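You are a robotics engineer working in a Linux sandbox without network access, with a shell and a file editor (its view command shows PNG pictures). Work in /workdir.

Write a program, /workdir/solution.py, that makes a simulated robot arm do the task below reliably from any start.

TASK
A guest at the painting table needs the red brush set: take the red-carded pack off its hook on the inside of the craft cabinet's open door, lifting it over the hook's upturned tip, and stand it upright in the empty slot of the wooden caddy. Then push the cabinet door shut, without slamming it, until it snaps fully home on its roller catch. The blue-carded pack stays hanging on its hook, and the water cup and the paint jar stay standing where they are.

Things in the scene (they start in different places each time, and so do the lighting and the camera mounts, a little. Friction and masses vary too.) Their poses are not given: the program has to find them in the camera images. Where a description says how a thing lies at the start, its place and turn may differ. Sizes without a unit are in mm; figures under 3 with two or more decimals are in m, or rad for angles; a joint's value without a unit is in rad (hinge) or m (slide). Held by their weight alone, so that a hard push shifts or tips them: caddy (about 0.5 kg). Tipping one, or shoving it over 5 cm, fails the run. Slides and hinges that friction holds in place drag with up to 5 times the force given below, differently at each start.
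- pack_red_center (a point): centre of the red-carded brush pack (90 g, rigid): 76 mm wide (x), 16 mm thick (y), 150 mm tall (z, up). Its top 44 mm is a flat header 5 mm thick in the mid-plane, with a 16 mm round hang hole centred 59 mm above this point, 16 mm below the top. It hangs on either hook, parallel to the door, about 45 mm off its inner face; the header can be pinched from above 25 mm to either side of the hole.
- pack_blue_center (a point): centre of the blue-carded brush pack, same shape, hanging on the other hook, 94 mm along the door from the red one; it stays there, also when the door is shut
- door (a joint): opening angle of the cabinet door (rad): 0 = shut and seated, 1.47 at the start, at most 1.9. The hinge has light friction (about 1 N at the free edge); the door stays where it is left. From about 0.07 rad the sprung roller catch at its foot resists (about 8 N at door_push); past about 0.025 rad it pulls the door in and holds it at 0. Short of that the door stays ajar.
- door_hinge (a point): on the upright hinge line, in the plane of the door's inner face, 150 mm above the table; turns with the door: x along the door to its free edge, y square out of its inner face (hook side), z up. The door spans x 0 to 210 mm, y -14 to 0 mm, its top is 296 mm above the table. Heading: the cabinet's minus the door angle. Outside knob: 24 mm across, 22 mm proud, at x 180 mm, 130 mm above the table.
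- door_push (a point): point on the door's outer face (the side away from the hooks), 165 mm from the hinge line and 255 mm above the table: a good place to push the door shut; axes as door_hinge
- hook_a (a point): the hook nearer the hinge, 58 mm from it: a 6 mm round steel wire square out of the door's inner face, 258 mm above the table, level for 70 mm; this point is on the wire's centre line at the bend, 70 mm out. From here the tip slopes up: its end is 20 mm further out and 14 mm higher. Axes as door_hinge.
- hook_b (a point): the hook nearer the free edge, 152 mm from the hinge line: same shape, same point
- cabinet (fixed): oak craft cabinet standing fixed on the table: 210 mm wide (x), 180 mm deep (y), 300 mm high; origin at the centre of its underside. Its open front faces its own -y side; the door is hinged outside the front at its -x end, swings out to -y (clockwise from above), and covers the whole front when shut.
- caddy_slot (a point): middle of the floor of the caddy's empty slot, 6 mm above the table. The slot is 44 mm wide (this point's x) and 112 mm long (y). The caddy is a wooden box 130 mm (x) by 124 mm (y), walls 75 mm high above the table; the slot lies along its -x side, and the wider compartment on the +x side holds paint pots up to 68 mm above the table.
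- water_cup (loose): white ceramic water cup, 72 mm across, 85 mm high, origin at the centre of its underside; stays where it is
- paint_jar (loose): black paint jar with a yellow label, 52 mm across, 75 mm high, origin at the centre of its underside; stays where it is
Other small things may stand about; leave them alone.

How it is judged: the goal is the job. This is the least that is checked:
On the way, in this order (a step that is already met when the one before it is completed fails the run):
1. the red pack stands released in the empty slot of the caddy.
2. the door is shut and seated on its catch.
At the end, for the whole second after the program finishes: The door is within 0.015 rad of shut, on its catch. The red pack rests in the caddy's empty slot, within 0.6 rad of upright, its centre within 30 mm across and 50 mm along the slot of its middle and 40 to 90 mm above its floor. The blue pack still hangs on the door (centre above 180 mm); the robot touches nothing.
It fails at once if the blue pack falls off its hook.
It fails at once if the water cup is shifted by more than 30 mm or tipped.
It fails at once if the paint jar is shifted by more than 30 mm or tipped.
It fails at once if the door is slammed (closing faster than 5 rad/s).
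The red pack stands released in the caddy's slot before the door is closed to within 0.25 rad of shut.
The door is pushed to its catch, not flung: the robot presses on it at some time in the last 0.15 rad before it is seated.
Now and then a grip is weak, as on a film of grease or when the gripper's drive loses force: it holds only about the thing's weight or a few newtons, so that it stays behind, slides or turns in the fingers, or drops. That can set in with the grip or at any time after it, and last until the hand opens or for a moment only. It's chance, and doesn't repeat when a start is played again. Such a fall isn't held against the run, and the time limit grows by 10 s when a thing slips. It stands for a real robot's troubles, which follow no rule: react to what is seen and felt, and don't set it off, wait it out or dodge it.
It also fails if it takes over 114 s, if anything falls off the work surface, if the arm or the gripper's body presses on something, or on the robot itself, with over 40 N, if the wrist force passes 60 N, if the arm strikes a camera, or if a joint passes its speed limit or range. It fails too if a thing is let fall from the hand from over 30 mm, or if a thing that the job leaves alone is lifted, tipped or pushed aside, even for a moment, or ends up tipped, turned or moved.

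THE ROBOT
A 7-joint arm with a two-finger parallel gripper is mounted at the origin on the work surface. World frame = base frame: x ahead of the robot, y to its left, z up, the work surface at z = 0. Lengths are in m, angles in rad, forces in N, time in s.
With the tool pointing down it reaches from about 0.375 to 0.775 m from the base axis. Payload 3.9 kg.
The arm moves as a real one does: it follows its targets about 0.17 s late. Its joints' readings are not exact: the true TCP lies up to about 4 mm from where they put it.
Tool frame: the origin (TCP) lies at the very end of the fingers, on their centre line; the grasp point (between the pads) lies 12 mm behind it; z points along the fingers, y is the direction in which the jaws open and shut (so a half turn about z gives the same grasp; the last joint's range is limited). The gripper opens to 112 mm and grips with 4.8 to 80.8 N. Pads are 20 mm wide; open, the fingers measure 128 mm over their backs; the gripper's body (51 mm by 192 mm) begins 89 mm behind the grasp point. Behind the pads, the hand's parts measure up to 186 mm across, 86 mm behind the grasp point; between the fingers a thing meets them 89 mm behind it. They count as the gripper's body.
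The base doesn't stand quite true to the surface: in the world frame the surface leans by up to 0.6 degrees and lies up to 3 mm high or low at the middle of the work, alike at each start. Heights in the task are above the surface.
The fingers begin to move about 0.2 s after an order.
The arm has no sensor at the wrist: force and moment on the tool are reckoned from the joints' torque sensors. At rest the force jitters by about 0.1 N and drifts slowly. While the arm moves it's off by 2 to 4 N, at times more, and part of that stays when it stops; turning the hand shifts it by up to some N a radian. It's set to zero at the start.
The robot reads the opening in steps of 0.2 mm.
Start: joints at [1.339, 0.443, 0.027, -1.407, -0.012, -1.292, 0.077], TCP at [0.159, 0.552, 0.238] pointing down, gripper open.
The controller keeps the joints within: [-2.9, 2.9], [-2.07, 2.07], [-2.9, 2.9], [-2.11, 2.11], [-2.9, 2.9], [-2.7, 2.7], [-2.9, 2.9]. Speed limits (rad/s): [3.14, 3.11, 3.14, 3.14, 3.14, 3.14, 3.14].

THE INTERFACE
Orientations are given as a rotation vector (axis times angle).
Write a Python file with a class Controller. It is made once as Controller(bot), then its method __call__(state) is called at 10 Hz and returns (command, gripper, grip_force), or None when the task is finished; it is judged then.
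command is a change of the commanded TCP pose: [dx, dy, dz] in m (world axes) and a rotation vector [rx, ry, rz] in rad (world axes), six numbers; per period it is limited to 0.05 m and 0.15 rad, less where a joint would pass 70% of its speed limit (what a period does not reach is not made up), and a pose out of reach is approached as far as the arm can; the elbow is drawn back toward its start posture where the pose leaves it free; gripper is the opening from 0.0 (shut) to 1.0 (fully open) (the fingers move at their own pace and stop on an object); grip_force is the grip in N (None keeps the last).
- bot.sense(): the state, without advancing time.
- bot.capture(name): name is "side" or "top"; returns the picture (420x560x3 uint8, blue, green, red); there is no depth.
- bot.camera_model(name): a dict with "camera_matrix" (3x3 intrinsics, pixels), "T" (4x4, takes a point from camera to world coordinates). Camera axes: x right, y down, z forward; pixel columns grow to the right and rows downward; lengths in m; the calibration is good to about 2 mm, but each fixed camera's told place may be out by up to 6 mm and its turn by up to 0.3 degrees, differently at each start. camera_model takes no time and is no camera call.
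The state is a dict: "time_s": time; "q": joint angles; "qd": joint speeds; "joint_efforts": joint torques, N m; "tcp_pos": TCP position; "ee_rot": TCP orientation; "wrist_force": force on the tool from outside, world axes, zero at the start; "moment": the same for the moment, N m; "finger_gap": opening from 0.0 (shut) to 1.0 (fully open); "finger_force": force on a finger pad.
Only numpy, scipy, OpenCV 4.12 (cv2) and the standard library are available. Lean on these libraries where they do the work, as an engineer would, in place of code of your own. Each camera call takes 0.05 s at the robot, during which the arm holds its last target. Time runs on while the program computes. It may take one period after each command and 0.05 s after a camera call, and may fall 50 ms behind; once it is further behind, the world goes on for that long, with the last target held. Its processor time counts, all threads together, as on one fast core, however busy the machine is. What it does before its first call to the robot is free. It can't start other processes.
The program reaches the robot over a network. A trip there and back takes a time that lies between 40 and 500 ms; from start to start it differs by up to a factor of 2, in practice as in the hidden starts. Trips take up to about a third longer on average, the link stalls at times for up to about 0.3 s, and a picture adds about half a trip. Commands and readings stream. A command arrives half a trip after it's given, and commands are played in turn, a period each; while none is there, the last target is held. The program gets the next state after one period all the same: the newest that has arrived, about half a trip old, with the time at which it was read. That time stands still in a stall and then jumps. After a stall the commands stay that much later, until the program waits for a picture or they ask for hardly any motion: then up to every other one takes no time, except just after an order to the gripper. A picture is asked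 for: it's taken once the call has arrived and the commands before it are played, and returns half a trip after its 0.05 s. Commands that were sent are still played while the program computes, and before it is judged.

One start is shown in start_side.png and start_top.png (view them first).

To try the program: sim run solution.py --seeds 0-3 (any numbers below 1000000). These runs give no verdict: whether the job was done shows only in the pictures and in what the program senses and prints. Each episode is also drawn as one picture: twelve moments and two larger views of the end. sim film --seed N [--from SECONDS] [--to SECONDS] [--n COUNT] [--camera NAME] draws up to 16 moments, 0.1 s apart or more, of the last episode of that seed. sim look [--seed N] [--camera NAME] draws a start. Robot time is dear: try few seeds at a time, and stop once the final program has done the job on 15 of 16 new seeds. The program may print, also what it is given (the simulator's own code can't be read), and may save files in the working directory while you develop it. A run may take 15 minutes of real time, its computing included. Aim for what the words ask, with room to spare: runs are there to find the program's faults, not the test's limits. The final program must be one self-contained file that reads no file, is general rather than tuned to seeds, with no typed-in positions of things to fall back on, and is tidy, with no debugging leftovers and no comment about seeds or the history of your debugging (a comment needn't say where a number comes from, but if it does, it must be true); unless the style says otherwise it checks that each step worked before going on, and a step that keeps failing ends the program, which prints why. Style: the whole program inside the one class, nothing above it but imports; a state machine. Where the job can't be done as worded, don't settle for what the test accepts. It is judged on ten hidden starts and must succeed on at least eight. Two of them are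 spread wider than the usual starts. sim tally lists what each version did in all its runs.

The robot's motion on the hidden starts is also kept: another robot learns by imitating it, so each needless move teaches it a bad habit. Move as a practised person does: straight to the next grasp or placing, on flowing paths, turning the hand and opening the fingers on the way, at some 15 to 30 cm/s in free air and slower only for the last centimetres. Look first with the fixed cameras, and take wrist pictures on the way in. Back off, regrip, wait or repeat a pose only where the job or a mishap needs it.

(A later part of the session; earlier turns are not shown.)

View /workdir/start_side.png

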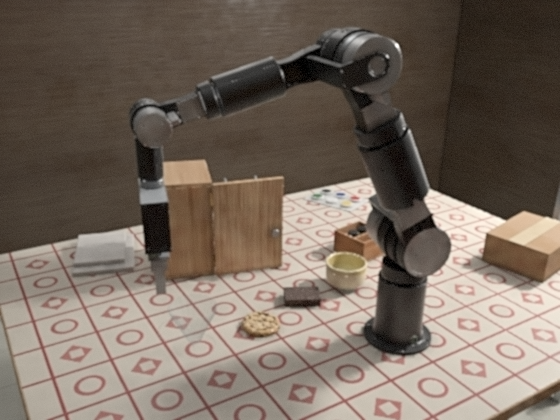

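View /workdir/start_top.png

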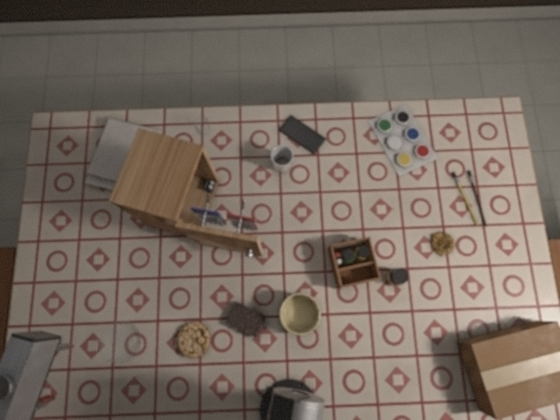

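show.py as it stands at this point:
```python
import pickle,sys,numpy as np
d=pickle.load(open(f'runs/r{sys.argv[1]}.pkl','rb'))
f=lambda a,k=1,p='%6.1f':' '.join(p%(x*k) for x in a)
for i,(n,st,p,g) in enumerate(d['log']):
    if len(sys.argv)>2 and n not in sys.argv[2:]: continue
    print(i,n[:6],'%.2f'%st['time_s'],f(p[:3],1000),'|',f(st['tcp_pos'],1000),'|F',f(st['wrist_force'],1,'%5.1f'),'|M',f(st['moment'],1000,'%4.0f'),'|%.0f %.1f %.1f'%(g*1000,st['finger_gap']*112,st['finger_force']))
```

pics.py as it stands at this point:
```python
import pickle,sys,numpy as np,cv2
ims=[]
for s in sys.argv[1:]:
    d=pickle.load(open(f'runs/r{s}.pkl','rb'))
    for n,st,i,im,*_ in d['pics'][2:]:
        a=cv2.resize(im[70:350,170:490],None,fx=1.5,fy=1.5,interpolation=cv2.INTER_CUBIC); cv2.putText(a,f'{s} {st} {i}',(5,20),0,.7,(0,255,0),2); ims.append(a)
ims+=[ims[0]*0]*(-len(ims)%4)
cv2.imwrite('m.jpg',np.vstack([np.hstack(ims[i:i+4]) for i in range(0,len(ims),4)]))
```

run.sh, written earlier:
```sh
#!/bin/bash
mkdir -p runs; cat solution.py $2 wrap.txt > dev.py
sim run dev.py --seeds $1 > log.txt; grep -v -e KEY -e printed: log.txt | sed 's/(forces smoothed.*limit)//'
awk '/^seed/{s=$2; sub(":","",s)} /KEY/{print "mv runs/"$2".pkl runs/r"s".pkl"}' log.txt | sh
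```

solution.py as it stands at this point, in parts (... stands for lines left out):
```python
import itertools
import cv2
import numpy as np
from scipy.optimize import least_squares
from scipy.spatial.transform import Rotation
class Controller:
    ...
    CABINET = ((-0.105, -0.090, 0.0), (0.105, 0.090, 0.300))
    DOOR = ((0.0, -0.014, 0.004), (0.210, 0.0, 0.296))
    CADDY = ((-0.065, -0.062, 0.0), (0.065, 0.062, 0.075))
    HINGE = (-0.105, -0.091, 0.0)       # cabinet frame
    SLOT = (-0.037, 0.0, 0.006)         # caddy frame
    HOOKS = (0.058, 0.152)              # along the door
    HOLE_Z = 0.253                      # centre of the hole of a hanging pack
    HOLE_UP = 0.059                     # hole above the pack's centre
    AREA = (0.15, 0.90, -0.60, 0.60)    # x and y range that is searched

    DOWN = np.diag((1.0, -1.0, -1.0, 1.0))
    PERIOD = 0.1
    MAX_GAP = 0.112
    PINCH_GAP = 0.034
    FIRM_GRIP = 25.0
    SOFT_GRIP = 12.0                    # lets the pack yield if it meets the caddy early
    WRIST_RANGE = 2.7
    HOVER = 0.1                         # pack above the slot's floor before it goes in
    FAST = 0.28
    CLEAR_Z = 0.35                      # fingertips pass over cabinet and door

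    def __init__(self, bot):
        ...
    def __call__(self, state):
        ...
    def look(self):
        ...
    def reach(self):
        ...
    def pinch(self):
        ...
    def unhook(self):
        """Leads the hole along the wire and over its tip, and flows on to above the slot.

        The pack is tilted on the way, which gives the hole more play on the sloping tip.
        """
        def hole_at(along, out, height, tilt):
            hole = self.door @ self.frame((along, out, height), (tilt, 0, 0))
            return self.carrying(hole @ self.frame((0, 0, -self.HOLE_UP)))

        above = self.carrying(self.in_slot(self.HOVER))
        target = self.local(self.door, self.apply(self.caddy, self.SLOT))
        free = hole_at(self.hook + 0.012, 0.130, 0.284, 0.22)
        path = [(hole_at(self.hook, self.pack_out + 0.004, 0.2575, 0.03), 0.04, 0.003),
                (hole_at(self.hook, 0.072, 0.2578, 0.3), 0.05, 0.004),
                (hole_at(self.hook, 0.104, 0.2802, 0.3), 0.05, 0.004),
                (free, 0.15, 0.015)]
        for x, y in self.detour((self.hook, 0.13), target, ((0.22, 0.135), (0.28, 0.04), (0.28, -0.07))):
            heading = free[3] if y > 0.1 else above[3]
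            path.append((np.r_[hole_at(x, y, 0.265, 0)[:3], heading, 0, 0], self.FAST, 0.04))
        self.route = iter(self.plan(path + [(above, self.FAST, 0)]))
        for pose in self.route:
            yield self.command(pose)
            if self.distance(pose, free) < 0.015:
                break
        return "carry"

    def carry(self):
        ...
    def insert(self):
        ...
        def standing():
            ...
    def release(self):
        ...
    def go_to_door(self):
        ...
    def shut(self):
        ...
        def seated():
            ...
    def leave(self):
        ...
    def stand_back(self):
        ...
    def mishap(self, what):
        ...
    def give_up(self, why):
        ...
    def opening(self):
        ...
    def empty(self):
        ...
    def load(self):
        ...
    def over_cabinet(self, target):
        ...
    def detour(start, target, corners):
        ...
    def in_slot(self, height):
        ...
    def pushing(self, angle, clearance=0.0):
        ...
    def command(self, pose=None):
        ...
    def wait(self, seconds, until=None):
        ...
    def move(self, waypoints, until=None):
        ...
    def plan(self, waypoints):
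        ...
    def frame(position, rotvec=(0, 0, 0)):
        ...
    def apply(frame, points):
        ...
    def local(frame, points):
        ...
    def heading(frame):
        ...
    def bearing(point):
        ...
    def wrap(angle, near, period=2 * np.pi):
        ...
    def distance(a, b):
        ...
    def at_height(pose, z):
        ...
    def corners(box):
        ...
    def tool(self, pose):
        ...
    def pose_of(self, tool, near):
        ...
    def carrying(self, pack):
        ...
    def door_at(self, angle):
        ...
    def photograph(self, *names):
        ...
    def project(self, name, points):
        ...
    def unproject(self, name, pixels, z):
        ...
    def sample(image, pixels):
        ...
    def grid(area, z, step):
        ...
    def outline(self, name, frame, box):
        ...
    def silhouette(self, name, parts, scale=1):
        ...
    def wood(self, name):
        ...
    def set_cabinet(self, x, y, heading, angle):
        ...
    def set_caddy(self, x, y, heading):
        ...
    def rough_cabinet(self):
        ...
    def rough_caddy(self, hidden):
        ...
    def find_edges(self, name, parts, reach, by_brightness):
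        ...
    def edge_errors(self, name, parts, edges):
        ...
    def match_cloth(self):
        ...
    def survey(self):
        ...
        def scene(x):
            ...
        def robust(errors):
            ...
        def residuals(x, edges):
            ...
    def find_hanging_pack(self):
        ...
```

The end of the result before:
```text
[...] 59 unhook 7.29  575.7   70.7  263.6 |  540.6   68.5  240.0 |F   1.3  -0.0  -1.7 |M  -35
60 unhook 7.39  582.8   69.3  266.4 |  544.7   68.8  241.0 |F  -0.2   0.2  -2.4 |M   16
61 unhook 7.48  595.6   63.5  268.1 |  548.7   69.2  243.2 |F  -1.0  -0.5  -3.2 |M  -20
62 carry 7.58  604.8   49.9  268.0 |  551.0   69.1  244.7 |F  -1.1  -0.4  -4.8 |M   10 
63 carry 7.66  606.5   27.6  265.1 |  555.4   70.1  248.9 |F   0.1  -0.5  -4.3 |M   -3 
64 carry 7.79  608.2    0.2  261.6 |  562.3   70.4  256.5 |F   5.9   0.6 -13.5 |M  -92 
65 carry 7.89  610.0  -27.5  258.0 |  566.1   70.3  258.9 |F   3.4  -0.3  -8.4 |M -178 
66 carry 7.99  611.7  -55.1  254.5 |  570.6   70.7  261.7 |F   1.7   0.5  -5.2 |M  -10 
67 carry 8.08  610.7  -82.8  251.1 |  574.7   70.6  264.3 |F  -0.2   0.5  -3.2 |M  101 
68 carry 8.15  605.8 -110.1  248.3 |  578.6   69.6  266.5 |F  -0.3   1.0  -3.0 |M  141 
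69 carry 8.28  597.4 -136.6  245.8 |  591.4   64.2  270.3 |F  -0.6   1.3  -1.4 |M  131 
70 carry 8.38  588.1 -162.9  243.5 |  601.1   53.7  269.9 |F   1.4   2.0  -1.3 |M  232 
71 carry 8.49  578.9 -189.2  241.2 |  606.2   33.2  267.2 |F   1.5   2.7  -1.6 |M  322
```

```bash
cd /workdir; python3 show.py 7 pinch unhook carry insert release | cut -c1-16,38-; cat > t8.py <<'E'
import pickle,numpy as np,cv2,solution,sys
for s in sys.argv[1:]:
    d=pickle.load(open(f'runs/r{s}.pkl','rb'))
    c=object.__new__(solution.Controller); c.__dict__.update(d['pics'][2][5])
    L=[l for l in d['log'] if l[0] in('unhook','carry')][:28]
    print(s,' '.join('%.0f/%.0f'%(l[1]['wrist_force']@c.door[:3,1],l[1]['wrist_force'][2]) for l in L if .052<c.local(c.door,l[1]['tcp_pos'])[1]<.115))
E
python3 t8.py $(seq 1 12)
```

```text
34 pinch 4.48  5 547.2  107.2  280.6 |F   0.7  -0.1   0.6 |M   49  -37  -44 |34 34.1 0.0
35 pinch 4.59  5 547.3  108.0  267.4 |F  -0.8   0.6   1.1 |M  134  127   20 |0 34.1 0.0
36 pinch 4.68  5 547.0  108.9  256.5 |F   0.5   1.1   1.0 |M  192    3  -66 |0 34.1 0.0
37 pinch 4.78  5 546.4  109.6  246.7 |F  -0.4  -0.7   2.0 |M   65  125   48 |0 34.1 0.0
38 pinch 4.88  5 546.1  110.2  241.2 |F   0.1   0.5   1.8 |M  185   62  -24 |0 34.1 0.0
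39 pinch 4.97  5 546.2  109.8  239.7 |F  -0.1  -0.3   1.9 |M   85   79   21 |0 34.1 0.0
40 pinch 5.09  5 546.4  109.5  238.5 |F  -0.3   0.1   2.4 |M  148  121   17 |0 31.3 0.0
41 pinch 5.17  5 546.4  109.4  238.1 |F  -0.5   0.3   2.3 |M  179  131   16 |0 22.5 0.0
42 pinch 5.29  5 546.9  109.4  237.9 |F  -0.9  -0.0   2.2 |M  110  137   50 |0 8.2 0.1
43 unhook 5.38    547.1  109.4  237.7 |F  -3.1  -0.1   7.0 |M  172  548   76 |0 4.8 25.0
44 unhook 5.48    547.3  109.4  237.8 |F  -0.3   0.5   2.5 |M  154    9   12 |0 4.8 25.0
45 unhook 5.58    546.9  109.4  238.1 |F  -1.0   0.8  -0.5 |M   99  138   26 |0 4.8 25.0
46 unhook 5.68    546.7  109.4  238.6 |F  -0.1   0.3  -0.8 |M   47   31   -5 |0 4.8 25.0
47 unhook 5.79    546.3  108.9  239.7 |F   0.3   1.0  -1.2 |M  102  -18  -34 |0 4.8 25.0
48 unhook 5.89    548.1  107.2  241.4 |F  -0.0   1.4  -1.5 |M  121   41  -35 |0 4.8 25.0
49 unhook 5.99    552.5  106.4  242.9 |F  -1.1   0.1  -1.0 |M   16  214   65 |0 4.8 25.0
50 unhook 6.09    556.6  106.8  243.5 |F  -2.2   0.3  -1.1 |M   30  414  120 |0 4.8 25.0
51 unhook 6.19    561.2  105.7  244.1 |F  -2.4   1.4  -1.6 |M  150  479  115 |0 4.8 25.0
52 unhook 6.29    566.0  104.7  244.5 |F  -3.3   0.5   0.2 |M  163  677  170 |0 4.8 25.0
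53 unhook 6.39    570.5  103.9  245.0 |F  -2.9   1.0  -0.5 |M  189  678  127 |0 4.8 25.0
54 unhook 6.48    574.1  103.5  246.2 |F  -2.7   0.2  -0.5 |M  115  695  115 |0 4.8 25.0
55 unhook 6.56    577.5  103.2  247.9 |F  -1.8   0.7  -0.3 |M  139  616  113 |0 4.8 25.0
56 unhook 6.68    580.8  102.9  250.3 |F   0.1   0.6  -5.5 |M   49  517  -18 |0 4.8 25.0
57 unhook 6.79    586.9  102.7  255.3 |F   2.4  -1.4 -12.8 |M -436  457  -47 |0 4.8 25.0
58 unhook 6.86    590.5  101.3  257.8 |F   2.2   1.3  -8.6 |M  143  343   69 |0 4.8 25.0
59 carry 6.98  6 596.1   99.5  261.6 |F  -0.8  -0.4  -4.4 |M  -83  630   81 |0 4.8 25.0
60 carry 7.08  6 600.4   98.9  264.3 |F  -1.6   0.1  -1.8 |M   38  622   82 |0 4.8 25.0
61 carry 7.19  6 605.2   98.0  267.3 |F  -3.0   1.7  -1.0 |M  273  773  129 |0 4.8 25.0
62 carry 7.29  6 612.1   94.7  270.1 |F  -2.7   2.2  -0.4 |M  311  711  132 |0 4.8 25.0
63 carry 7.38  6 619.7   88.2  271.5 |F  -2.7   2.3   0.7 |M  379  680  172 |0 4.8 25.0
64 carry 7.49  6 625.9   71.1  269.9 |F  -0.6   1.6   0.3 |M  295  415  105 |0 4.8 25.0
65 carry 7.58  5 625.0   51.4  267.4 |F  -0.4   2.4  -0.4 |M  347  326   29 |0 4.8 25.0
66 carry 7.69  5 621.4   23.6  264.6 |F  -0.7   1.9   0.2 |M  301  307   17 |0 4.8 25.0
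67 carry 7.78  5 617.7   -1.1  261.8 |F   0.8   2.1  -0.5 |M  299   69  -83 |0 4.8 25.0
68 carry 7.89  5 611.6  -30.3  257.5 |F  -0.0   1.4  -0.1 |M  219  130   14 |0 4.8 25.0
69 carry 7.99  4 602.1  -54.7  253.8 |F   1.3  -0.2   2.1 |M  -16 -114  -65 |0 4.8 25.0
70 carry 8.09  4 584.3  -71.4  246.5 |F   0.4   1.1  -1.5 |M  155    7  -45 |0 4.8 25.0
71 carry 8.19  4 560.7  -85.5  242.4 |F   0.6   0.4  -1.3 |M   35  -68  -39 |0 4.8 25.0
72 carry 8.28  4 538.6  -97.2  240.6 |F   1.5  -0.3  -0.8 |M  -47 -171  -78 |0 4.8 25.0
73 carry 8.39  4 511.9 -110.3  238.1 |F  -0.2   1.2  -1.7 |M   89   -6  -36 |0 4.8 25.0
74 carry 8.48  4 489.1 -121.3  235.7 |F   1.5   0.0  -1.3 |M  -33 -174  -86 |0 4.8 25.0
75 insert 8.57    466.7 -132.1  233.2 |F   0.5   0.4  -0.9 |M   41  -57  -65 |0 4.8 25.0
76 insert 9.51    406.6 -160.1  227.1 |F   0.4   1.3  -1.3 |M  119  -52  -51 |0 4.8 25.0
77 insert 9.61    406.6 -160.1  227.2 |F   0.5   1.6  -1.3 |M  162  -46  -72 |0 4.8 25.0
78 insert 9.71    406.6 -160.0  227.1 |F   0.3   1.2  -0.9 |M  136  -39  -52 |0 5.0 12.0
79 insert 9.81    406.6 -160.3  226.3 |F   0.1   0.9  -0.3 |M  118   15  -25 |0 5.0 12.0
80 insert 9.91    406.4 -161.3  223.4 |F  -0.0   0.7   0.7 |M  153   65   -8 |0 5.0 12.0
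81 insert 10.01 |  406.3 -162.2  215.3 |F   0.1   0.8   1.6 |M  206   55  -52 |0 5.0 12.0
82 insert 10.12 |  406.2 -161.9  200.8 |F  -0.5   0.7  -0.3 |M  125   96   13 |0 5.0 12.0
83 insert 10.21 |  406.2 -161.8  187.9 |F  -0.3  -0.2  -0.3 |M   -1   66   20 |0 5.0 12.0
84 insert 10.31 |  406.3 -161.9  173.3 |F  -0.3  -0.2   0.8 |M   68  103   18 |0 5.0 12.0
85 insert 10.41 |  406.1 -161.8  158.7 |F  -0.6   0.8   0.1 |M  158  118    4 |0 5.0 12.0
86 insert 10.52 |  405.8 -161.7  145.7 |F  -0.5   0.7  -0.6 |M  124  112    4 |0 5.0 12.0
87 insert 10.61 |  406.0 -161.2  138.3 |F   0.4  -0.2   0.3 |M   66   28  -11 |0 5.0 12.0
88 releas 10.70 |  406.6 -161.2  133.7 |F  -0.8  -2.2   9.7 |M -183  230   20 |0 5.0 12.0
89 releas 10.79 |  407.1 -161.7  131.3 |F  -1.0  -1.8   8.4 |M  -99  175   37 |29 5.0 12.0
90 releas 10.91 |  407.1 -161.7  129.8 |F  -0.5  -1.2   7.7 |M  -16  102  -10 |29 5.0 12.0
91 releas 11.01 |  407.1 -161.7  129.4 |F  -0.1  -0.7   7.3 |M   30   60  -41 |29 5.0 12.0
92 releas 11.11 |  407.1 -161.6  129.3 |F  -0.2  -1.0   7.6 |M  -24   91  -35 |29 5.0 12.0
1 2/3 1/3 2/5 2/4 3/0 3/-0 2/-2 4/-1 3/-1 2/-0 2/-0 1/-0 1/-1
2 0/-1 -0/-2 -2/-1 -2/-1 -2/-1 -1/-2 0/-1 -2/-2 -1/-1 -1/-1 -3/-1 -2/-1 -2/-1 -2/-1
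3 -2/-2 -3/-2 -2/-2 -3/-2 -3/-2 -1/-1 -4/-4 -2/-3 -2/-2 -2/-3 -3/-3 -3/-3 -3/-4 0/-4 1/-3 0/-3
4 0/-1 0/-1 1/-2 1/-2 -0/-2 -1/-3 -1/-5 0/-4 6/-14 3/-8 2/-5 -0/-3 -0/-3
5 -3/-2 -3/-1 -2/-1 -4/-2 -3/-1 -4/-2 -4/-3 -5/-4 -3/-5 -5/-3 -5/-3 -4/-3 -4/-3 -5/-3 -1/-3 1/-1 -0/-2
6 -4/-2 -3/-2 -4/-2 -5/-1 -5/-1 -5/-1 -5/-1 -4/-1 -3/-2 -4/-1 -4/-1 -4/-1 -4/-2 1/1 -1/-1 -1/-1
7 -1/-1 -2/-1 -3/-2 -3/0 -3/-0 -3/-0 -2/-0 0/-6 3/-13 2/-9 -1/-4 -2/-2 -3/-1 -3/-0 0/-1
8 3/-2 1/-1 1/-2 1/-1 1/-3 0/-2 1/-2 2/-4 3/-3 1/-3 1/-2 1/-2 0/-2
9 -1/-3 -1/-2 -1/-2 -2/-1 -1/-2 -1/-2 -1/-2 -2/-3 -1/-1 -1/-1 -1/-1 -2/-2 -2/-3 -2/-2 2/-1 2/-3
10 -2/-1 -2/-1 -2/-1 -2/-2 -2/-2 -1/-1 -3/-4 -1/-2 -1/-3 -1/-2 -2/-1 -2/-2 -3/-3
11 -0/-1 -1/-0 -0/-1 -1/-1 -2/-0 -2/-1 -2/-1 -2/-2 -2/-1 -1/-1 -2/-1 -2/-1 -2/-3 -3/-2
12 -1/-1 -2/-1 -2/-1 -1/-1 -2/-2 -1/-2 -1/-3 -2/-3 -2/-2 -3/-2 -2/-2 -3/-2 -3/-2
```

```bash
cd /workdir; mkdir -p keep; cp runs/r*.pkl keep/; sed -i 's/self.hook, 0.072, 0.2578/self.hook, 0.075, 0.2575/; s/self.hook, 0.104, 0.2802/self.hook, 0.106, 0.2792/; s/FIRM_GRIP = 25.0/FIRM_GRIP = 35.0/' solution.py
cat > h_drop.txt <<'E'

_C0=Controller
class Controller(_C0):
    _n=0
    def command(s,pose=None):
        d,g,f=_C0.command(s,pose)
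        if s.state=='carry' and s._n>=0:
            s._n+=1
            if s._n>int(s._key)%14: g=0.0053/.112
        elif s._n>0 and s.state=='insert': g=0.0053/.112
        elif s._n>0: s._n=-1
        return d,g,f
E
bash run.sh 13-16 h_drop.txt | grep -v -e drawn; python3 show.py 13 carry insert| cut -c1-16,38-;  python3 pics.py 13 14 15 16
```

View /workdir/m.jpg

```text
seed 13: ran (23.98 s, 0.37 s of it while the program computed)
  peaks : {'wrist_N': 13.0, 'joint_speed': 0.25}
    hook 0 [0.07130013 0.02236461] [0.01667326 0.04723128]
    no touchdown
    latched True
    look@0.0 reach@1.5 pinch@5.0 unhook@6.0 carry@7.6 insert@9.6 release@14.4 go_to_door@14.9 shut@16.8 leave@20.4 end@21.2
seed 14: ran (23.69 s, 0.4 s of it while the program computed)
  peaks : {'wrist_N': 26.51, 'joint_speed': 0.31}
    hook 0 [0.07708139 0.01904262] [0.01123749 0.06219756]
    no touchdown
    latched True
    look@0.0 reach@1.4 pinch@4.9 unhook@5.9 carry@7.5 insert@9.1 release@13.8 go_to_door@14.3 shut@15.9 leave@20.4 end@21.2
seed 15: ran (24.29 s, 0.41 s of it while the program computed)
  peaks : {'wrist_N': 11.81, 'joint_speed': 0.33}
    hook 0 [0.06221441 0.00848781] [0.00794142 0.04161689]
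    no touchdown
    latched True
    look@0.0 reach@1.3 pinch@4.7 unhook@5.6 carry@7.2 insert@9.0 release@13.8 go_to_door@14.3 shut@16.6 leave@21.1 end@21.9
seed 16: ran (21.98 s, 0.38 s of it while the program computed)
  peaks : {'wrist_N': 12.01, 'joint_speed': 0.35}
    hook 0 [0.08668785 0.02086779] [0.01931048 0.06437835]
    no touchdown
    latched True
    look@0.0 reach@1.1 pinch@4.0 unhook@4.9 carry@6.5 insert@8.5 release@12.9 go_to_door@13.4 shut@15.3 leave@19.0 end@19.8
4 run
62 carry 7.56  6 591.7   59.1  256.5 |F  -0.8  -1.6  -2.0 |M  159  391 -146 |0 4.8 35.0
63 carry 7.67  6 595.9   60.1  259.0 |F  -1.5  -0.7  -1.9 |M   81  427 -224 |0 4.8 35.0
64 carry 7.77  6 600.0   61.0  260.5 |F  -0.9  -1.1  -2.4 |M  135  434 -155 |0 4.8 35.0
65 carry 7.85  6 603.4   61.1  262.3 |F  -1.9  -0.3  -2.6 |M  156  431 -281 |0 4.8 35.0
66 carry 7.97  6 609.0   60.4  265.6 |F  -2.5   0.1  -2.5 |M  175  471 -279 |0 4.8 35.0
67 carry 8.07  6 617.4   57.3  269.3 |F  -2.3   0.2  -1.6 |M  115  439 -229 |0 4.8 35.0
68 carry 8.14  6 625.7   51.7  270.9 |F  -0.9   1.5  -1.0 |M  126  294 -134 |0 4.8 35.0
69 carry 8.27  6 635.3   33.5  269.3 |F   0.1   2.7  -0.9 |M   69  225  -17 |0 4.8 35.0
70 carry 8.36  5 638.7   12.9  266.8 |F   0.8   1.3  -2.0 |M  166  213  126 |0 4.8 35.0
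71 carry 8.47  5 641.9  -15.5  263.8 |F   0.5   1.6  -1.3 |M   34  171   74 |0 4.8 35.0
72 carry 8.56  5 644.3  -39.6  260.6 |F   1.6   1.5  -0.7 |M  -41  104  213 |0 4.8 35.0
73 carry 8.67  5 644.7  -68.1  255.8 |F   2.3   0.9  -0.7 |M  -37  -44  202 |0 4.8 35.0
74 carry 8.76  5 639.2  -92.3  251.4 |F   1.1  -0.7  -0.8 |M -158  -81   14 |0 4.8 35.0
75 carry 8.87  4 626.9 -115.6  247.1 |F   2.6   0.4  -0.6 |M  -38 -205  125 |0 4.8 35.0
76 carry 8.96  4 608.9 -134.9  243.1 |F   3.1   0.5  -0.5 |M -217  -50  444 |0 4.8 35.0
77 carry 9.06  4 589.1 -154.4  241.8 |F   2.4   0.7  -0.7 |M  -65  -26  350 |0 4.8 35.0
78 carry 9.16  4 568.9 -173.3  240.5 |F   2.8  -0.0  -1.4 |M   51  -42  402 |0 4.8 35.0
79 carry 9.27  4 546.9 -193.7  238.7 |F   2.2   0.6   0.0 |M -167  -23  336 |0 4.8 35.0
80 carry 9.36  4 528.1 -211.0  236.9 |F   2.3   0.8  -1.3 |M   27  -27  346 |0 4.8 35.0
81 carry 9.46  4 507.7 -229.8  235.0 |F   2.2   1.3   0.4 |M -142   16  329 |0 5.0 1.4
82 insert 9.55    489.0 -247.2  233.4 |F   2.8   0.2   0.1 |M  -32  -16  402 |0 5.3 0.0
83 insert 10.88 |  400.5 -325.3  227.1 |F   2.4   1.5  -0.3 |M   57  -21  313 |0 5.3 0.0
84 insert 10.98 |  400.5 -325.3  227.1 |F   2.5   1.6  -0.2 |M   40  -20  314 |0 5.3 0.0
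85 insert 11.08 |  400.4 -325.3  227.1 |F   2.4   1.6  -0.3 |M   51   -9  307 |0 5.3 0.0
86 insert 11.18 |  400.4 -325.3  227.1 |F   2.4   1.6  -0.3 |M   45  -14  294 |0 5.3 0.0
87 insert 11.27 |  400.3 -325.6  226.8 |F   2.3   1.8   0.2 |M   17  -39  265 |0 5.3 0.0
88 insert 11.38 |  399.3 -326.8  224.0 |F   1.8   1.0   1.1 |M -128   16  212 |0 5.3 0.0
89 insert 11.49 |  399.4 -327.4  217.5 |F  -0.3   0.2   2.7 |M -259   54  -53 |0 5.3 0.0
90 insert 11.58 |  399.9 -326.6  206.9 |F   1.3   0.7   2.3 |M -263   49  173 |0 5.3 0.0
91 insert 11.68 |  400.2 -326.4  192.8 |F   0.6  -0.5   2.0 |M -277   48   80 |0 5.3 0.0
92 insert 11.79 |  400.0 -326.5  176.5 |F   1.1  -0.1   2.4 |M -339   65  148 |0 5.3 0.0
93 insert 11.88 |  400.0 -326.4  164.0 |F   1.3   0.4   1.9 |M -295   56  165 |0 5.3 0.0
94 insert 11.99 |  399.7 -326.2  148.5 |F   1.7   0.4   1.0 |M -238   53  226 |0 5.3 0.0
95 insert 12.08 |  399.8 -325.8  139.9 |F   1.3  -0.4   0.5 |M -148   25  197 |0 5.3 0.0
96 insert 12.16 |  400.1 -325.7  135.2 |F   0.4   0.0   1.8 |M -316   58   49 |0 5.3 0.0
97 insert 12.28 |  400.4 -325.3  130.6 |F   1.0   0.8   1.4 |M -241   45  122 |0 5.3 0.0
98 insert 12.38 |  400.7 -324.9  128.7 |F   0.6   0.8   1.8 |M -277   61   65 |0 5.3 0.0
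99 insert 12.49 |  401.1 -324.5  128.1 |F   0.3   1.0   1.9 |M -267   60   16 |0 5.3 0.0
100 insert 12.58 |  401.0 -324.6  127.6 |F   0.8   0.8   1.4 |M -218   34   95 |0 5.3 0.0
101 insert 12.69 |  400.7 -324.9  127.2 |F   1.1   0.4   1.4 |M -207   32  145 |0 5.3 0.0
102 insert 12.75 |  400.6 -325.0  127.0 |F   0.9   0.6   1.3 |M -211   35  113 |0 5.3 0.0
103 insert 12.89 |  400.5 -325.1  126.4 |F   0.9   0.4   2.3 |M -335   71  123 |0 5.3 0.0
104 insert 12.98 |  400.4 -325.1  126.1 |F   0.8   0.6   2.6 |M -389   68   91 |0 5.3 0.0
105 insert 13.09 |  400.4 -325.2  125.7 |F   0.8   0.4   2.8 |M -396   76  100 |0 5.3 0.0
106 insert 13.18 |  400.3 -325.2  125.3 |F   0.6   0.2   2.5 |M -367   65   66 |0 5.3 0.0
107 insert 13.29 |  400.3 -325.2  125.0 |F   0.8  -0.0   2.9 |M -421   80  115 |0 5.3 0.0
108 insert 13.39 |  400.3 -325.2  124.6 |F   1.0  -0.1   2.6 |M -370   60  151 |0 5.3 0.0
109 insert 13.47 |  400.3 -325.2  124.3 |F   0.8   0.1   2.6 |M -378   60  113 |0 5.3 0.0
110 insert 13.58 |  400.2 -325.2  124.0 |F   0.8   0.0   2.8 |M -422   65  127 |0 5.3 0.0
111 insert 13.68 |  400.2 -325.2  123.7 |F   0.8   0.1   3.0 |M -436   82  128 |0 5.3 0.0
112 insert 13.78 |  400.2 -325.2  123.4 |F   1.0   0.3   2.7 |M -386   53  129 |0 5.3 0.0
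113 insert 13.89 |  400.2 -325.2  123.0 |F   0.8   0.3   2.6 |M -364   60  119 |0 5.3 0.0
114 insert 13.98 |  400.2 -325.2  122.8 |F   0.6   0.3   2.5 |M -372   55   87 |0 5.3 0.0
115 insert 14.07 |  400.2 -325.2  122.5 |F   0.6   0.2   2.7 |M -391   68   82 |0 5.3 0.0
116 insert 14.19 |  400.2 -325.1  122.2 |F   0.9   0.1   2.4 |M -350   67  128 |0 5.3 0.0
117 insert 14.29 |  400.1 -325.1  122.1 |F   1.0  -0.2   2.0 |M -323   74  136 |0 5.3 0.0
```

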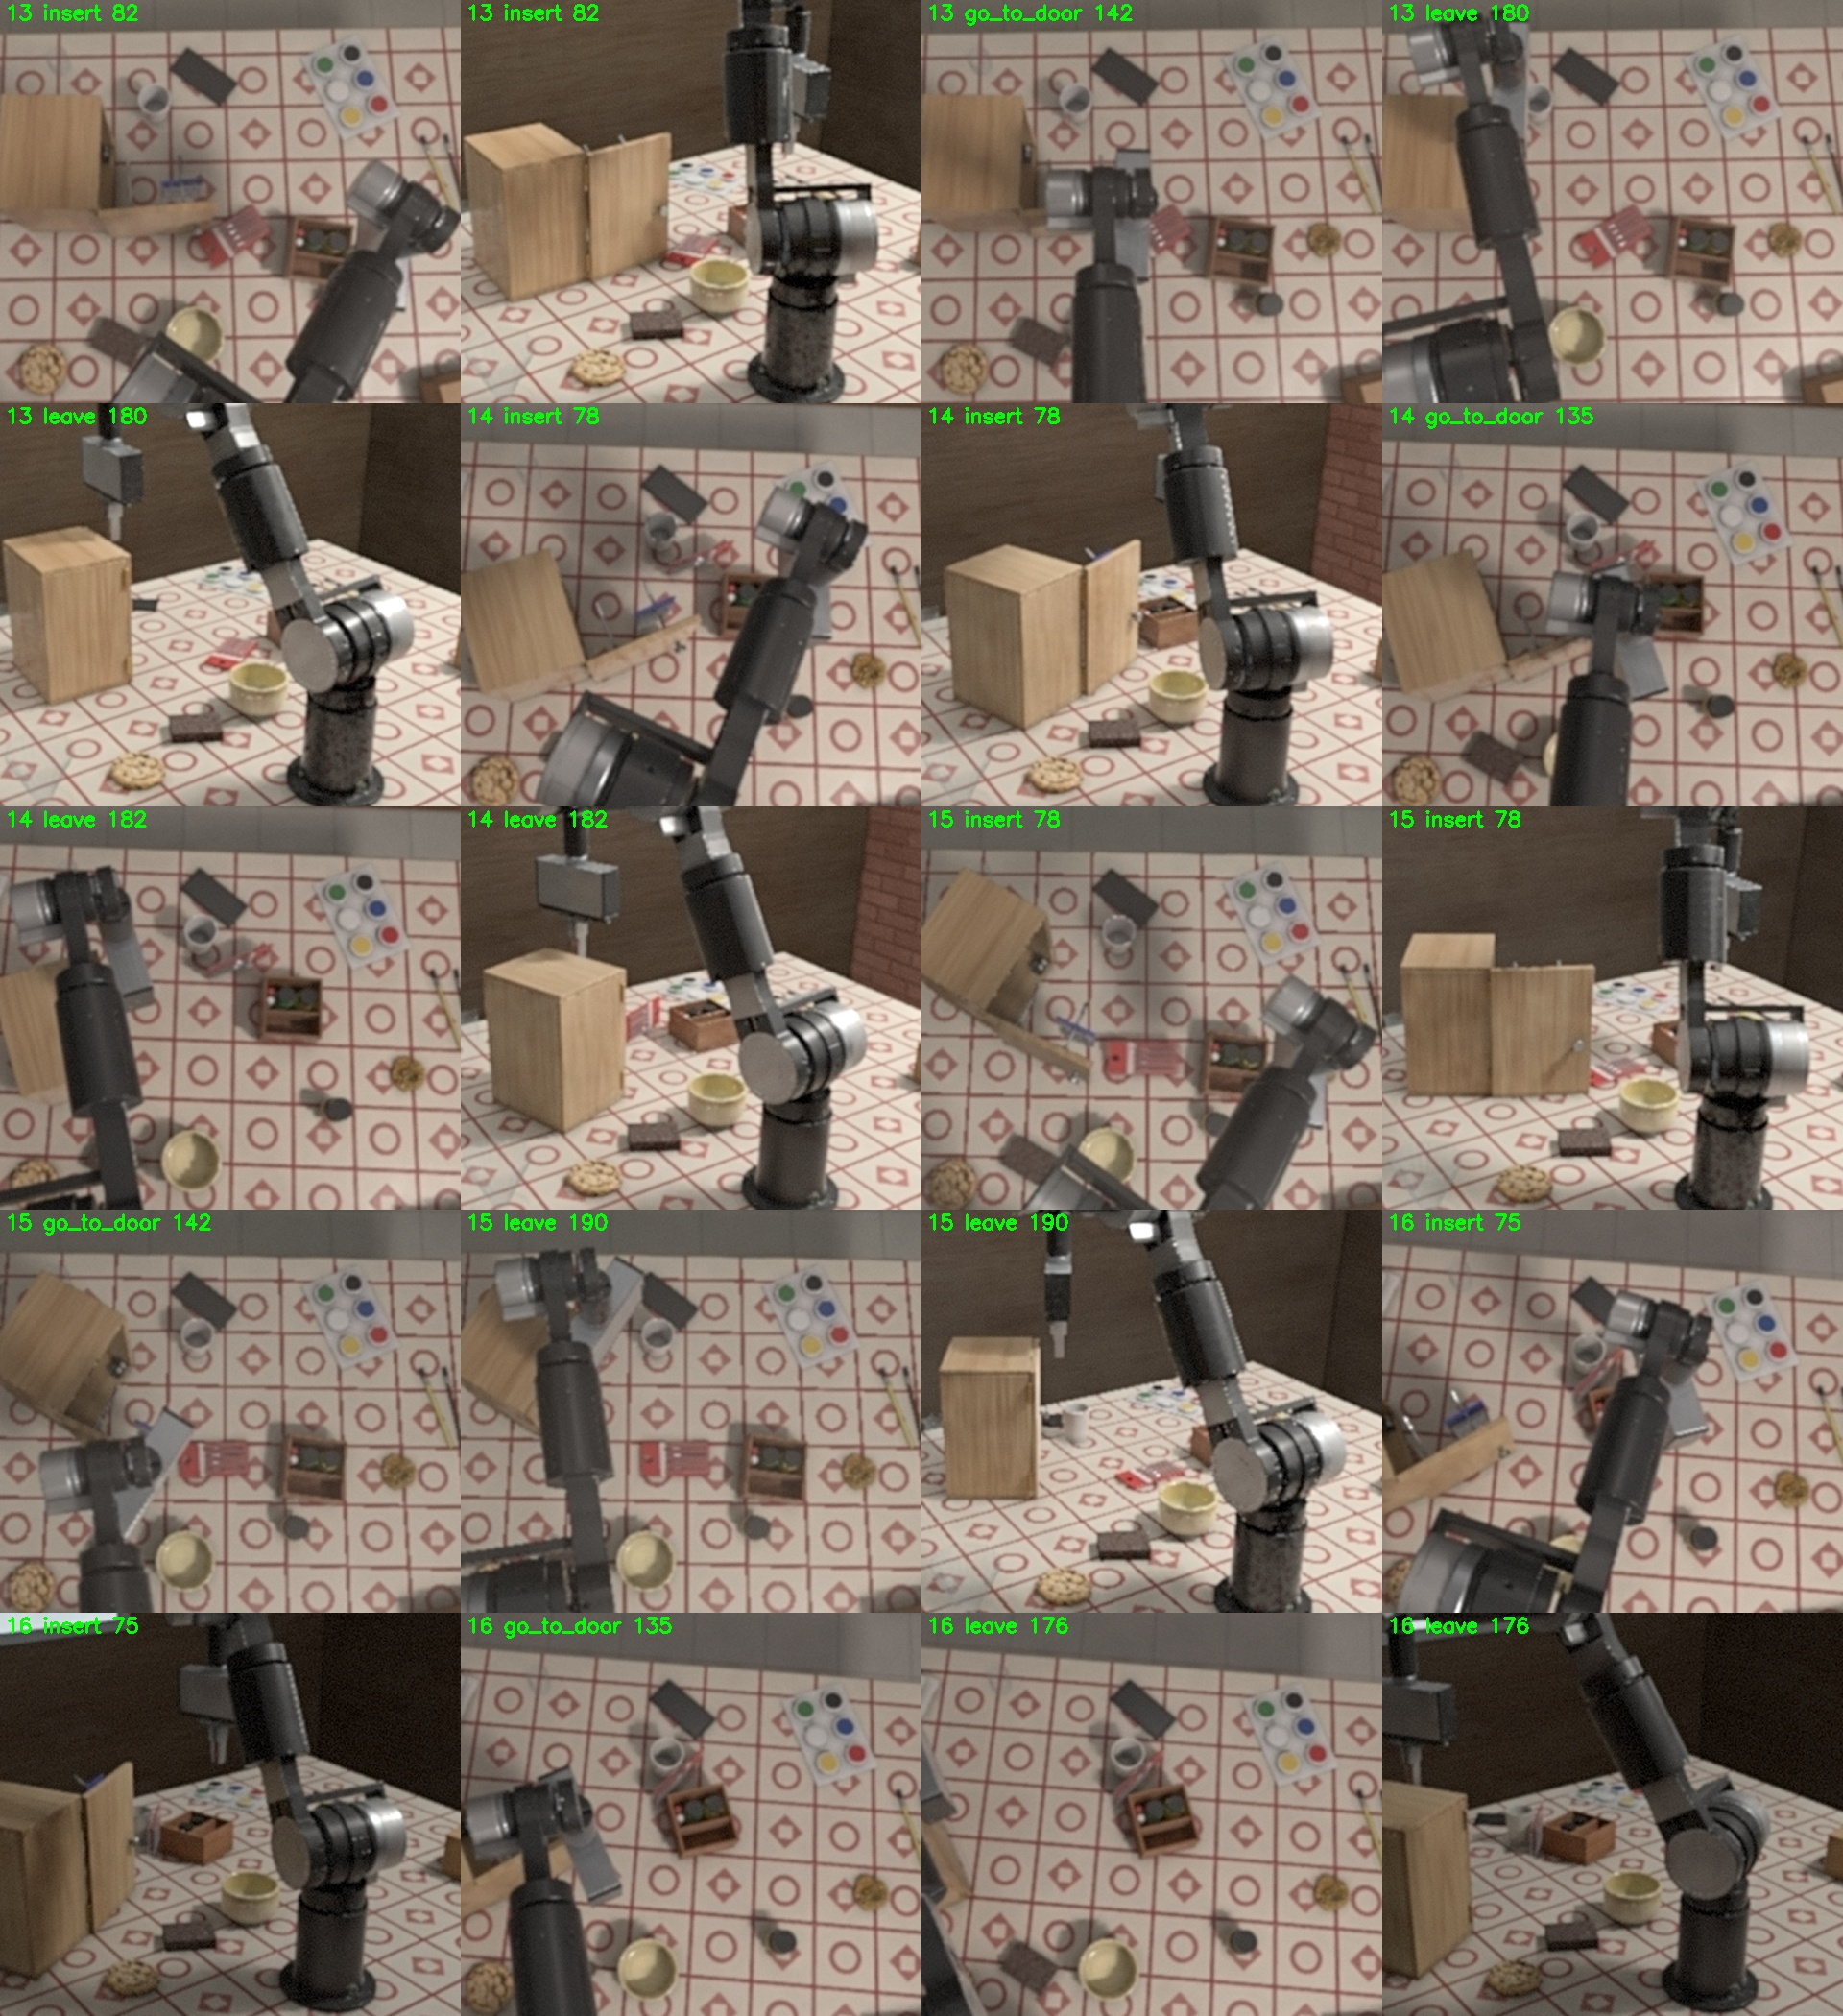

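```bash
cd /workdir; cp runs/r1[3-6].pkl keep/; cat > t9.py <<'E'
import pickle,numpy as np,cv2,solution
from scipy.spatial.transform import Rotation as R
import itertools
L=[l[1] for s in range(0,13) for l in pickle.load(open(f'keep/r{s}.pkl','rb'))['log'][::7]]
q=np.array([l['q'] for l in L]);P=np.array([l['tcp_pos'] for l in L]);E=R.from_rotvec([l['ee_rot'] for l in L])
res=[]
for sg in itertools.product((1,-1),repeat=6):
    r=R.identity(len(q));Z=[]
    for i,(a,s) in enumerate(zip('zyzyzyz',(1,)+sg)):
        r=r*R.from_euler(a,s*q[:,i])
        if i%2==0: Z.append(r.apply((0,0,1)).ravel())
    x,e,*_=np.linalg.lstsq(np.array(Z).T,P.ravel(),rcond=None); o=r.inv()*E
    res.append((e[0]+(o*o.mean().inv()).magnitude().mean(),sg,x,o.mean().as_rotvec()))
print(min(res,key=lambda a:a[0]))
def ev(now,bef):
    now,bef=[cv2.GaussianBlur(a,(0,0),0.8) for a in(now,bef)]
    b,g,r=cv2.split(now)
    red=(r-g-1.5*np.maximum(g-b,0))/(r+.1)
    changed=np.clip((abs(np.log((now+.1)/(bef+.1))).max(2)-.08)/.1,0,1)
    like=np.clip((red-.02)/.05,0,1)
    return changed*(like+.6)-.6*(1-like)*1-.6*like*changed-.2*(1-like),red
rows=[]
for s,k,p in [(s,3,None) for s in range(1,13)]+[(s,4,None) for s in (3,6,11,13)]+[(13,5,(.48,-.1,0)),(14,5,(.7,-.1,0)),(15,5,(.5,-.1,0)),(16,5,(.7,-.1,0))]:
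    d=pickle.load(open(f'keep/r{s}.pkl','rb')); c=object.__new__(solution.Controller); c.__dict__.update(d['attr'])
    n,_,_,im,*_=d['pics'][k]; e,red=ev(np.float32(im)/c.white[n],np.float32(d['pics'][n=='side'][3])/c.white[n])
    u,v=np.int32(c.project(n,p or c.apply(c.caddy,(-.037,0,.12))))
    t=np.hstack([a[v-38:v+38,u-36:u+36] for a in(im,cv2.applyColorMap(np.uint8(np.clip(e*127+128,0,255)),2),cv2.applyColorMap(np.uint8(np.clip(red*500,0,255)),2))])
    rows.append(cv2.resize(t,None,fx=2,fy=2))
cv2.imwrite('m.jpg',np.vstack([np.hstack(rows[i:i+4]) for i in range(0,20,4)]))
E
python3 t9.py
```

View /workdir/m.jpg

```text
(np.float64(0.5409731201554191), (1, 1, -1, 1, -1, 1), array([0.22897175, 0.47683182, 0.3816434 , 0.31523751]), array([-3.49366488e-17,  0.00000000e+00,  3.14159265e+00]))
```

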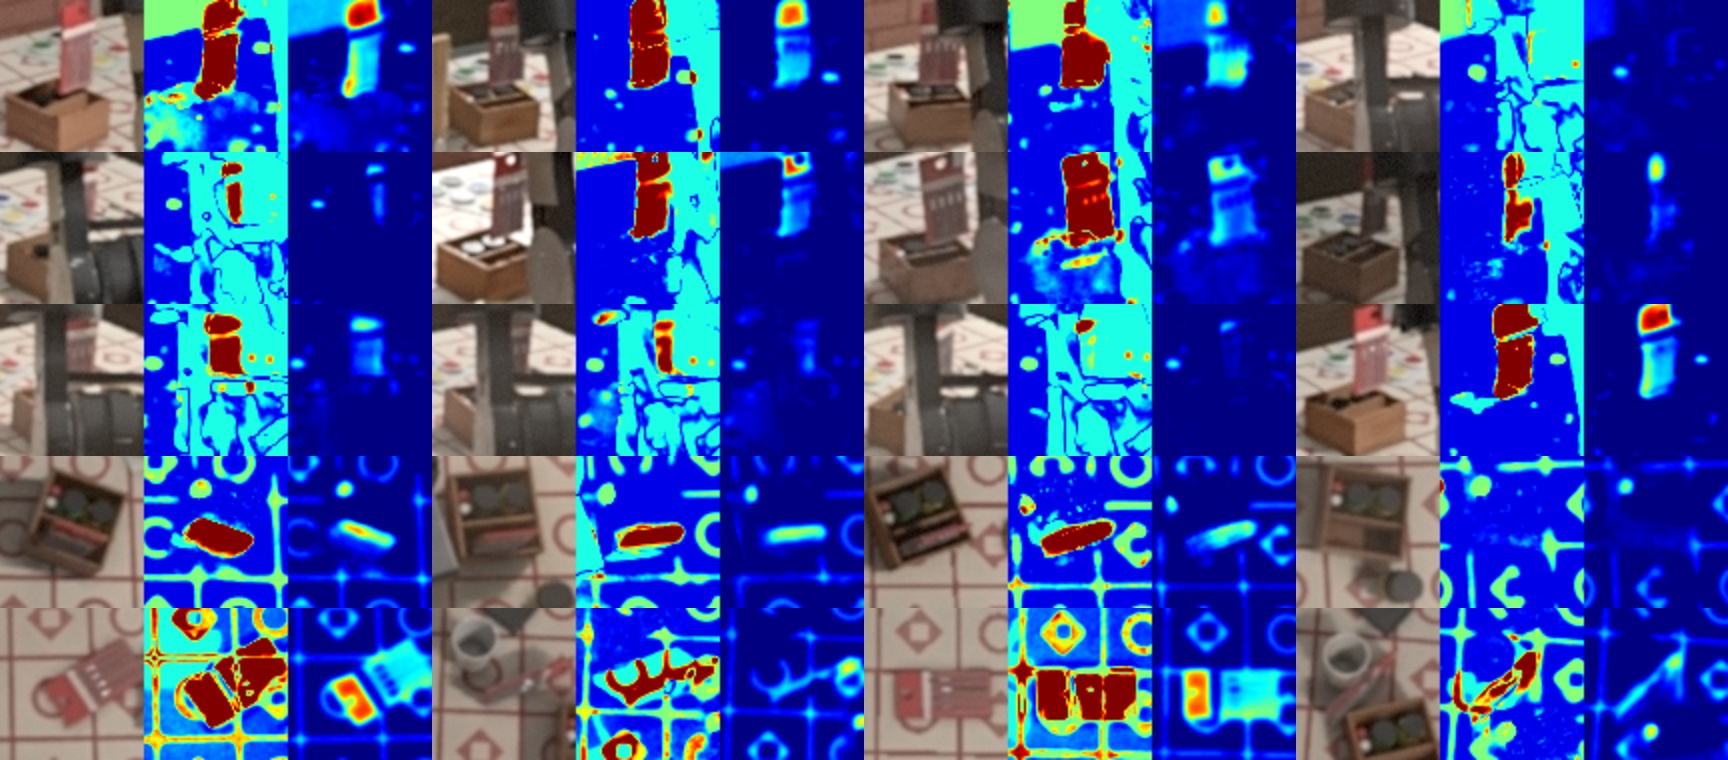

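```bash
cd /workdir; cat > t10.py <<'E'
import pickle,numpy as np
from scipy.spatial.transform import Rotation as R
np.set_printoptions(precision=4,suppress=True,linewidth=200)
L=[l[1] for s in range(0,17) for l in pickle.load(open(f'keep/r{s}.pkl','rb'))['log'][::3]]
q=np.array([l['q'] for l in L]);P=np.array([l['tcp_pos'] for l in L]);E=R.from_rotvec([l['ee_rot'] for l in L])
r=R.identity(len(q));Z=[]
for i,(a,s) in enumerate(zip('zyzyzyz',(1,1,1,-1,1,-1,1))):
    r=r*R.from_euler(a,s*q[:,i])
    if i%2==0: Z+=[r.apply(e).ravel() for e in np.eye(3)]
x,e,*_=np.linalg.lstsq(np.array(Z).T,P.ravel(),rcond=None); print(x.reshape(4,3),e); o=r.inv()*E; print((o*o.mean().inv()).magnitude().max())
E
python3 t10.py; sed -n 28,72p solution.py
```

```text
[[ 0.      0.0764  0.2766]
 [-0.     -0.0687  0.4656]
 [-0.     -0.0463  0.3869]
 [-0.      0.      0.3514]] [0.]
1.4204921695265367e-15
    DOWN = np.diag((1.0, -1.0, -1.0, 1.0))
    PERIOD = 0.1
    MAX_GAP = 0.112
    PINCH_GAP = 0.034
    FIRM_GRIP = 35.0
    SOFT_GRIP = 12.0                    # lets the pack yield if it meets the caddy early
    WRIST_RANGE = 2.7
    HOVER = 0.1                         # pack above the slot's floor before it goes in
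    FAST = 0.28
    CLEAR_Z = 0.35                      # fingertips pass over cabinet and door

    def __init__(self, bot):
        cv2.setNumThreads(1)
        self.bot = bot
        models = {name: bot.camera_model(name) for name in ("top", "side")}
        self.intrinsics = {n: np.array(m["camera_matrix"]) for n, m in models.items()}
        self.cameras = {n: np.array(m["T"]) for n, m in models.items()}
        self.pictures = {}
        self.white = {}
        self.sensed = None
        self.pose = None
        self.gap = self.MAX_GAP
        self.force = self.FIRM_GRIP
        self.before = {}
        self.lag = 0.7
        self.state = "look"
        self.steps = self.look()

    def __call__(self, state):
        self.sensed = state
        if self.pose is None:
            self.home = self.pose = self.pose_of(self.frame(state["tcp_pos"], state["ee_rot"]), 0.0)
        while self.state != "end":
            try:
                return next(self.steps)
            except StopIteration as finished:
                self.state = finished.value
                if self.state != "end":
                    self.steps = getattr(self, self.state)()
        return None

    # ---------------------------------------------------------------- states

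    def look(self):
        """Finds the furniture and the red pack."""
```

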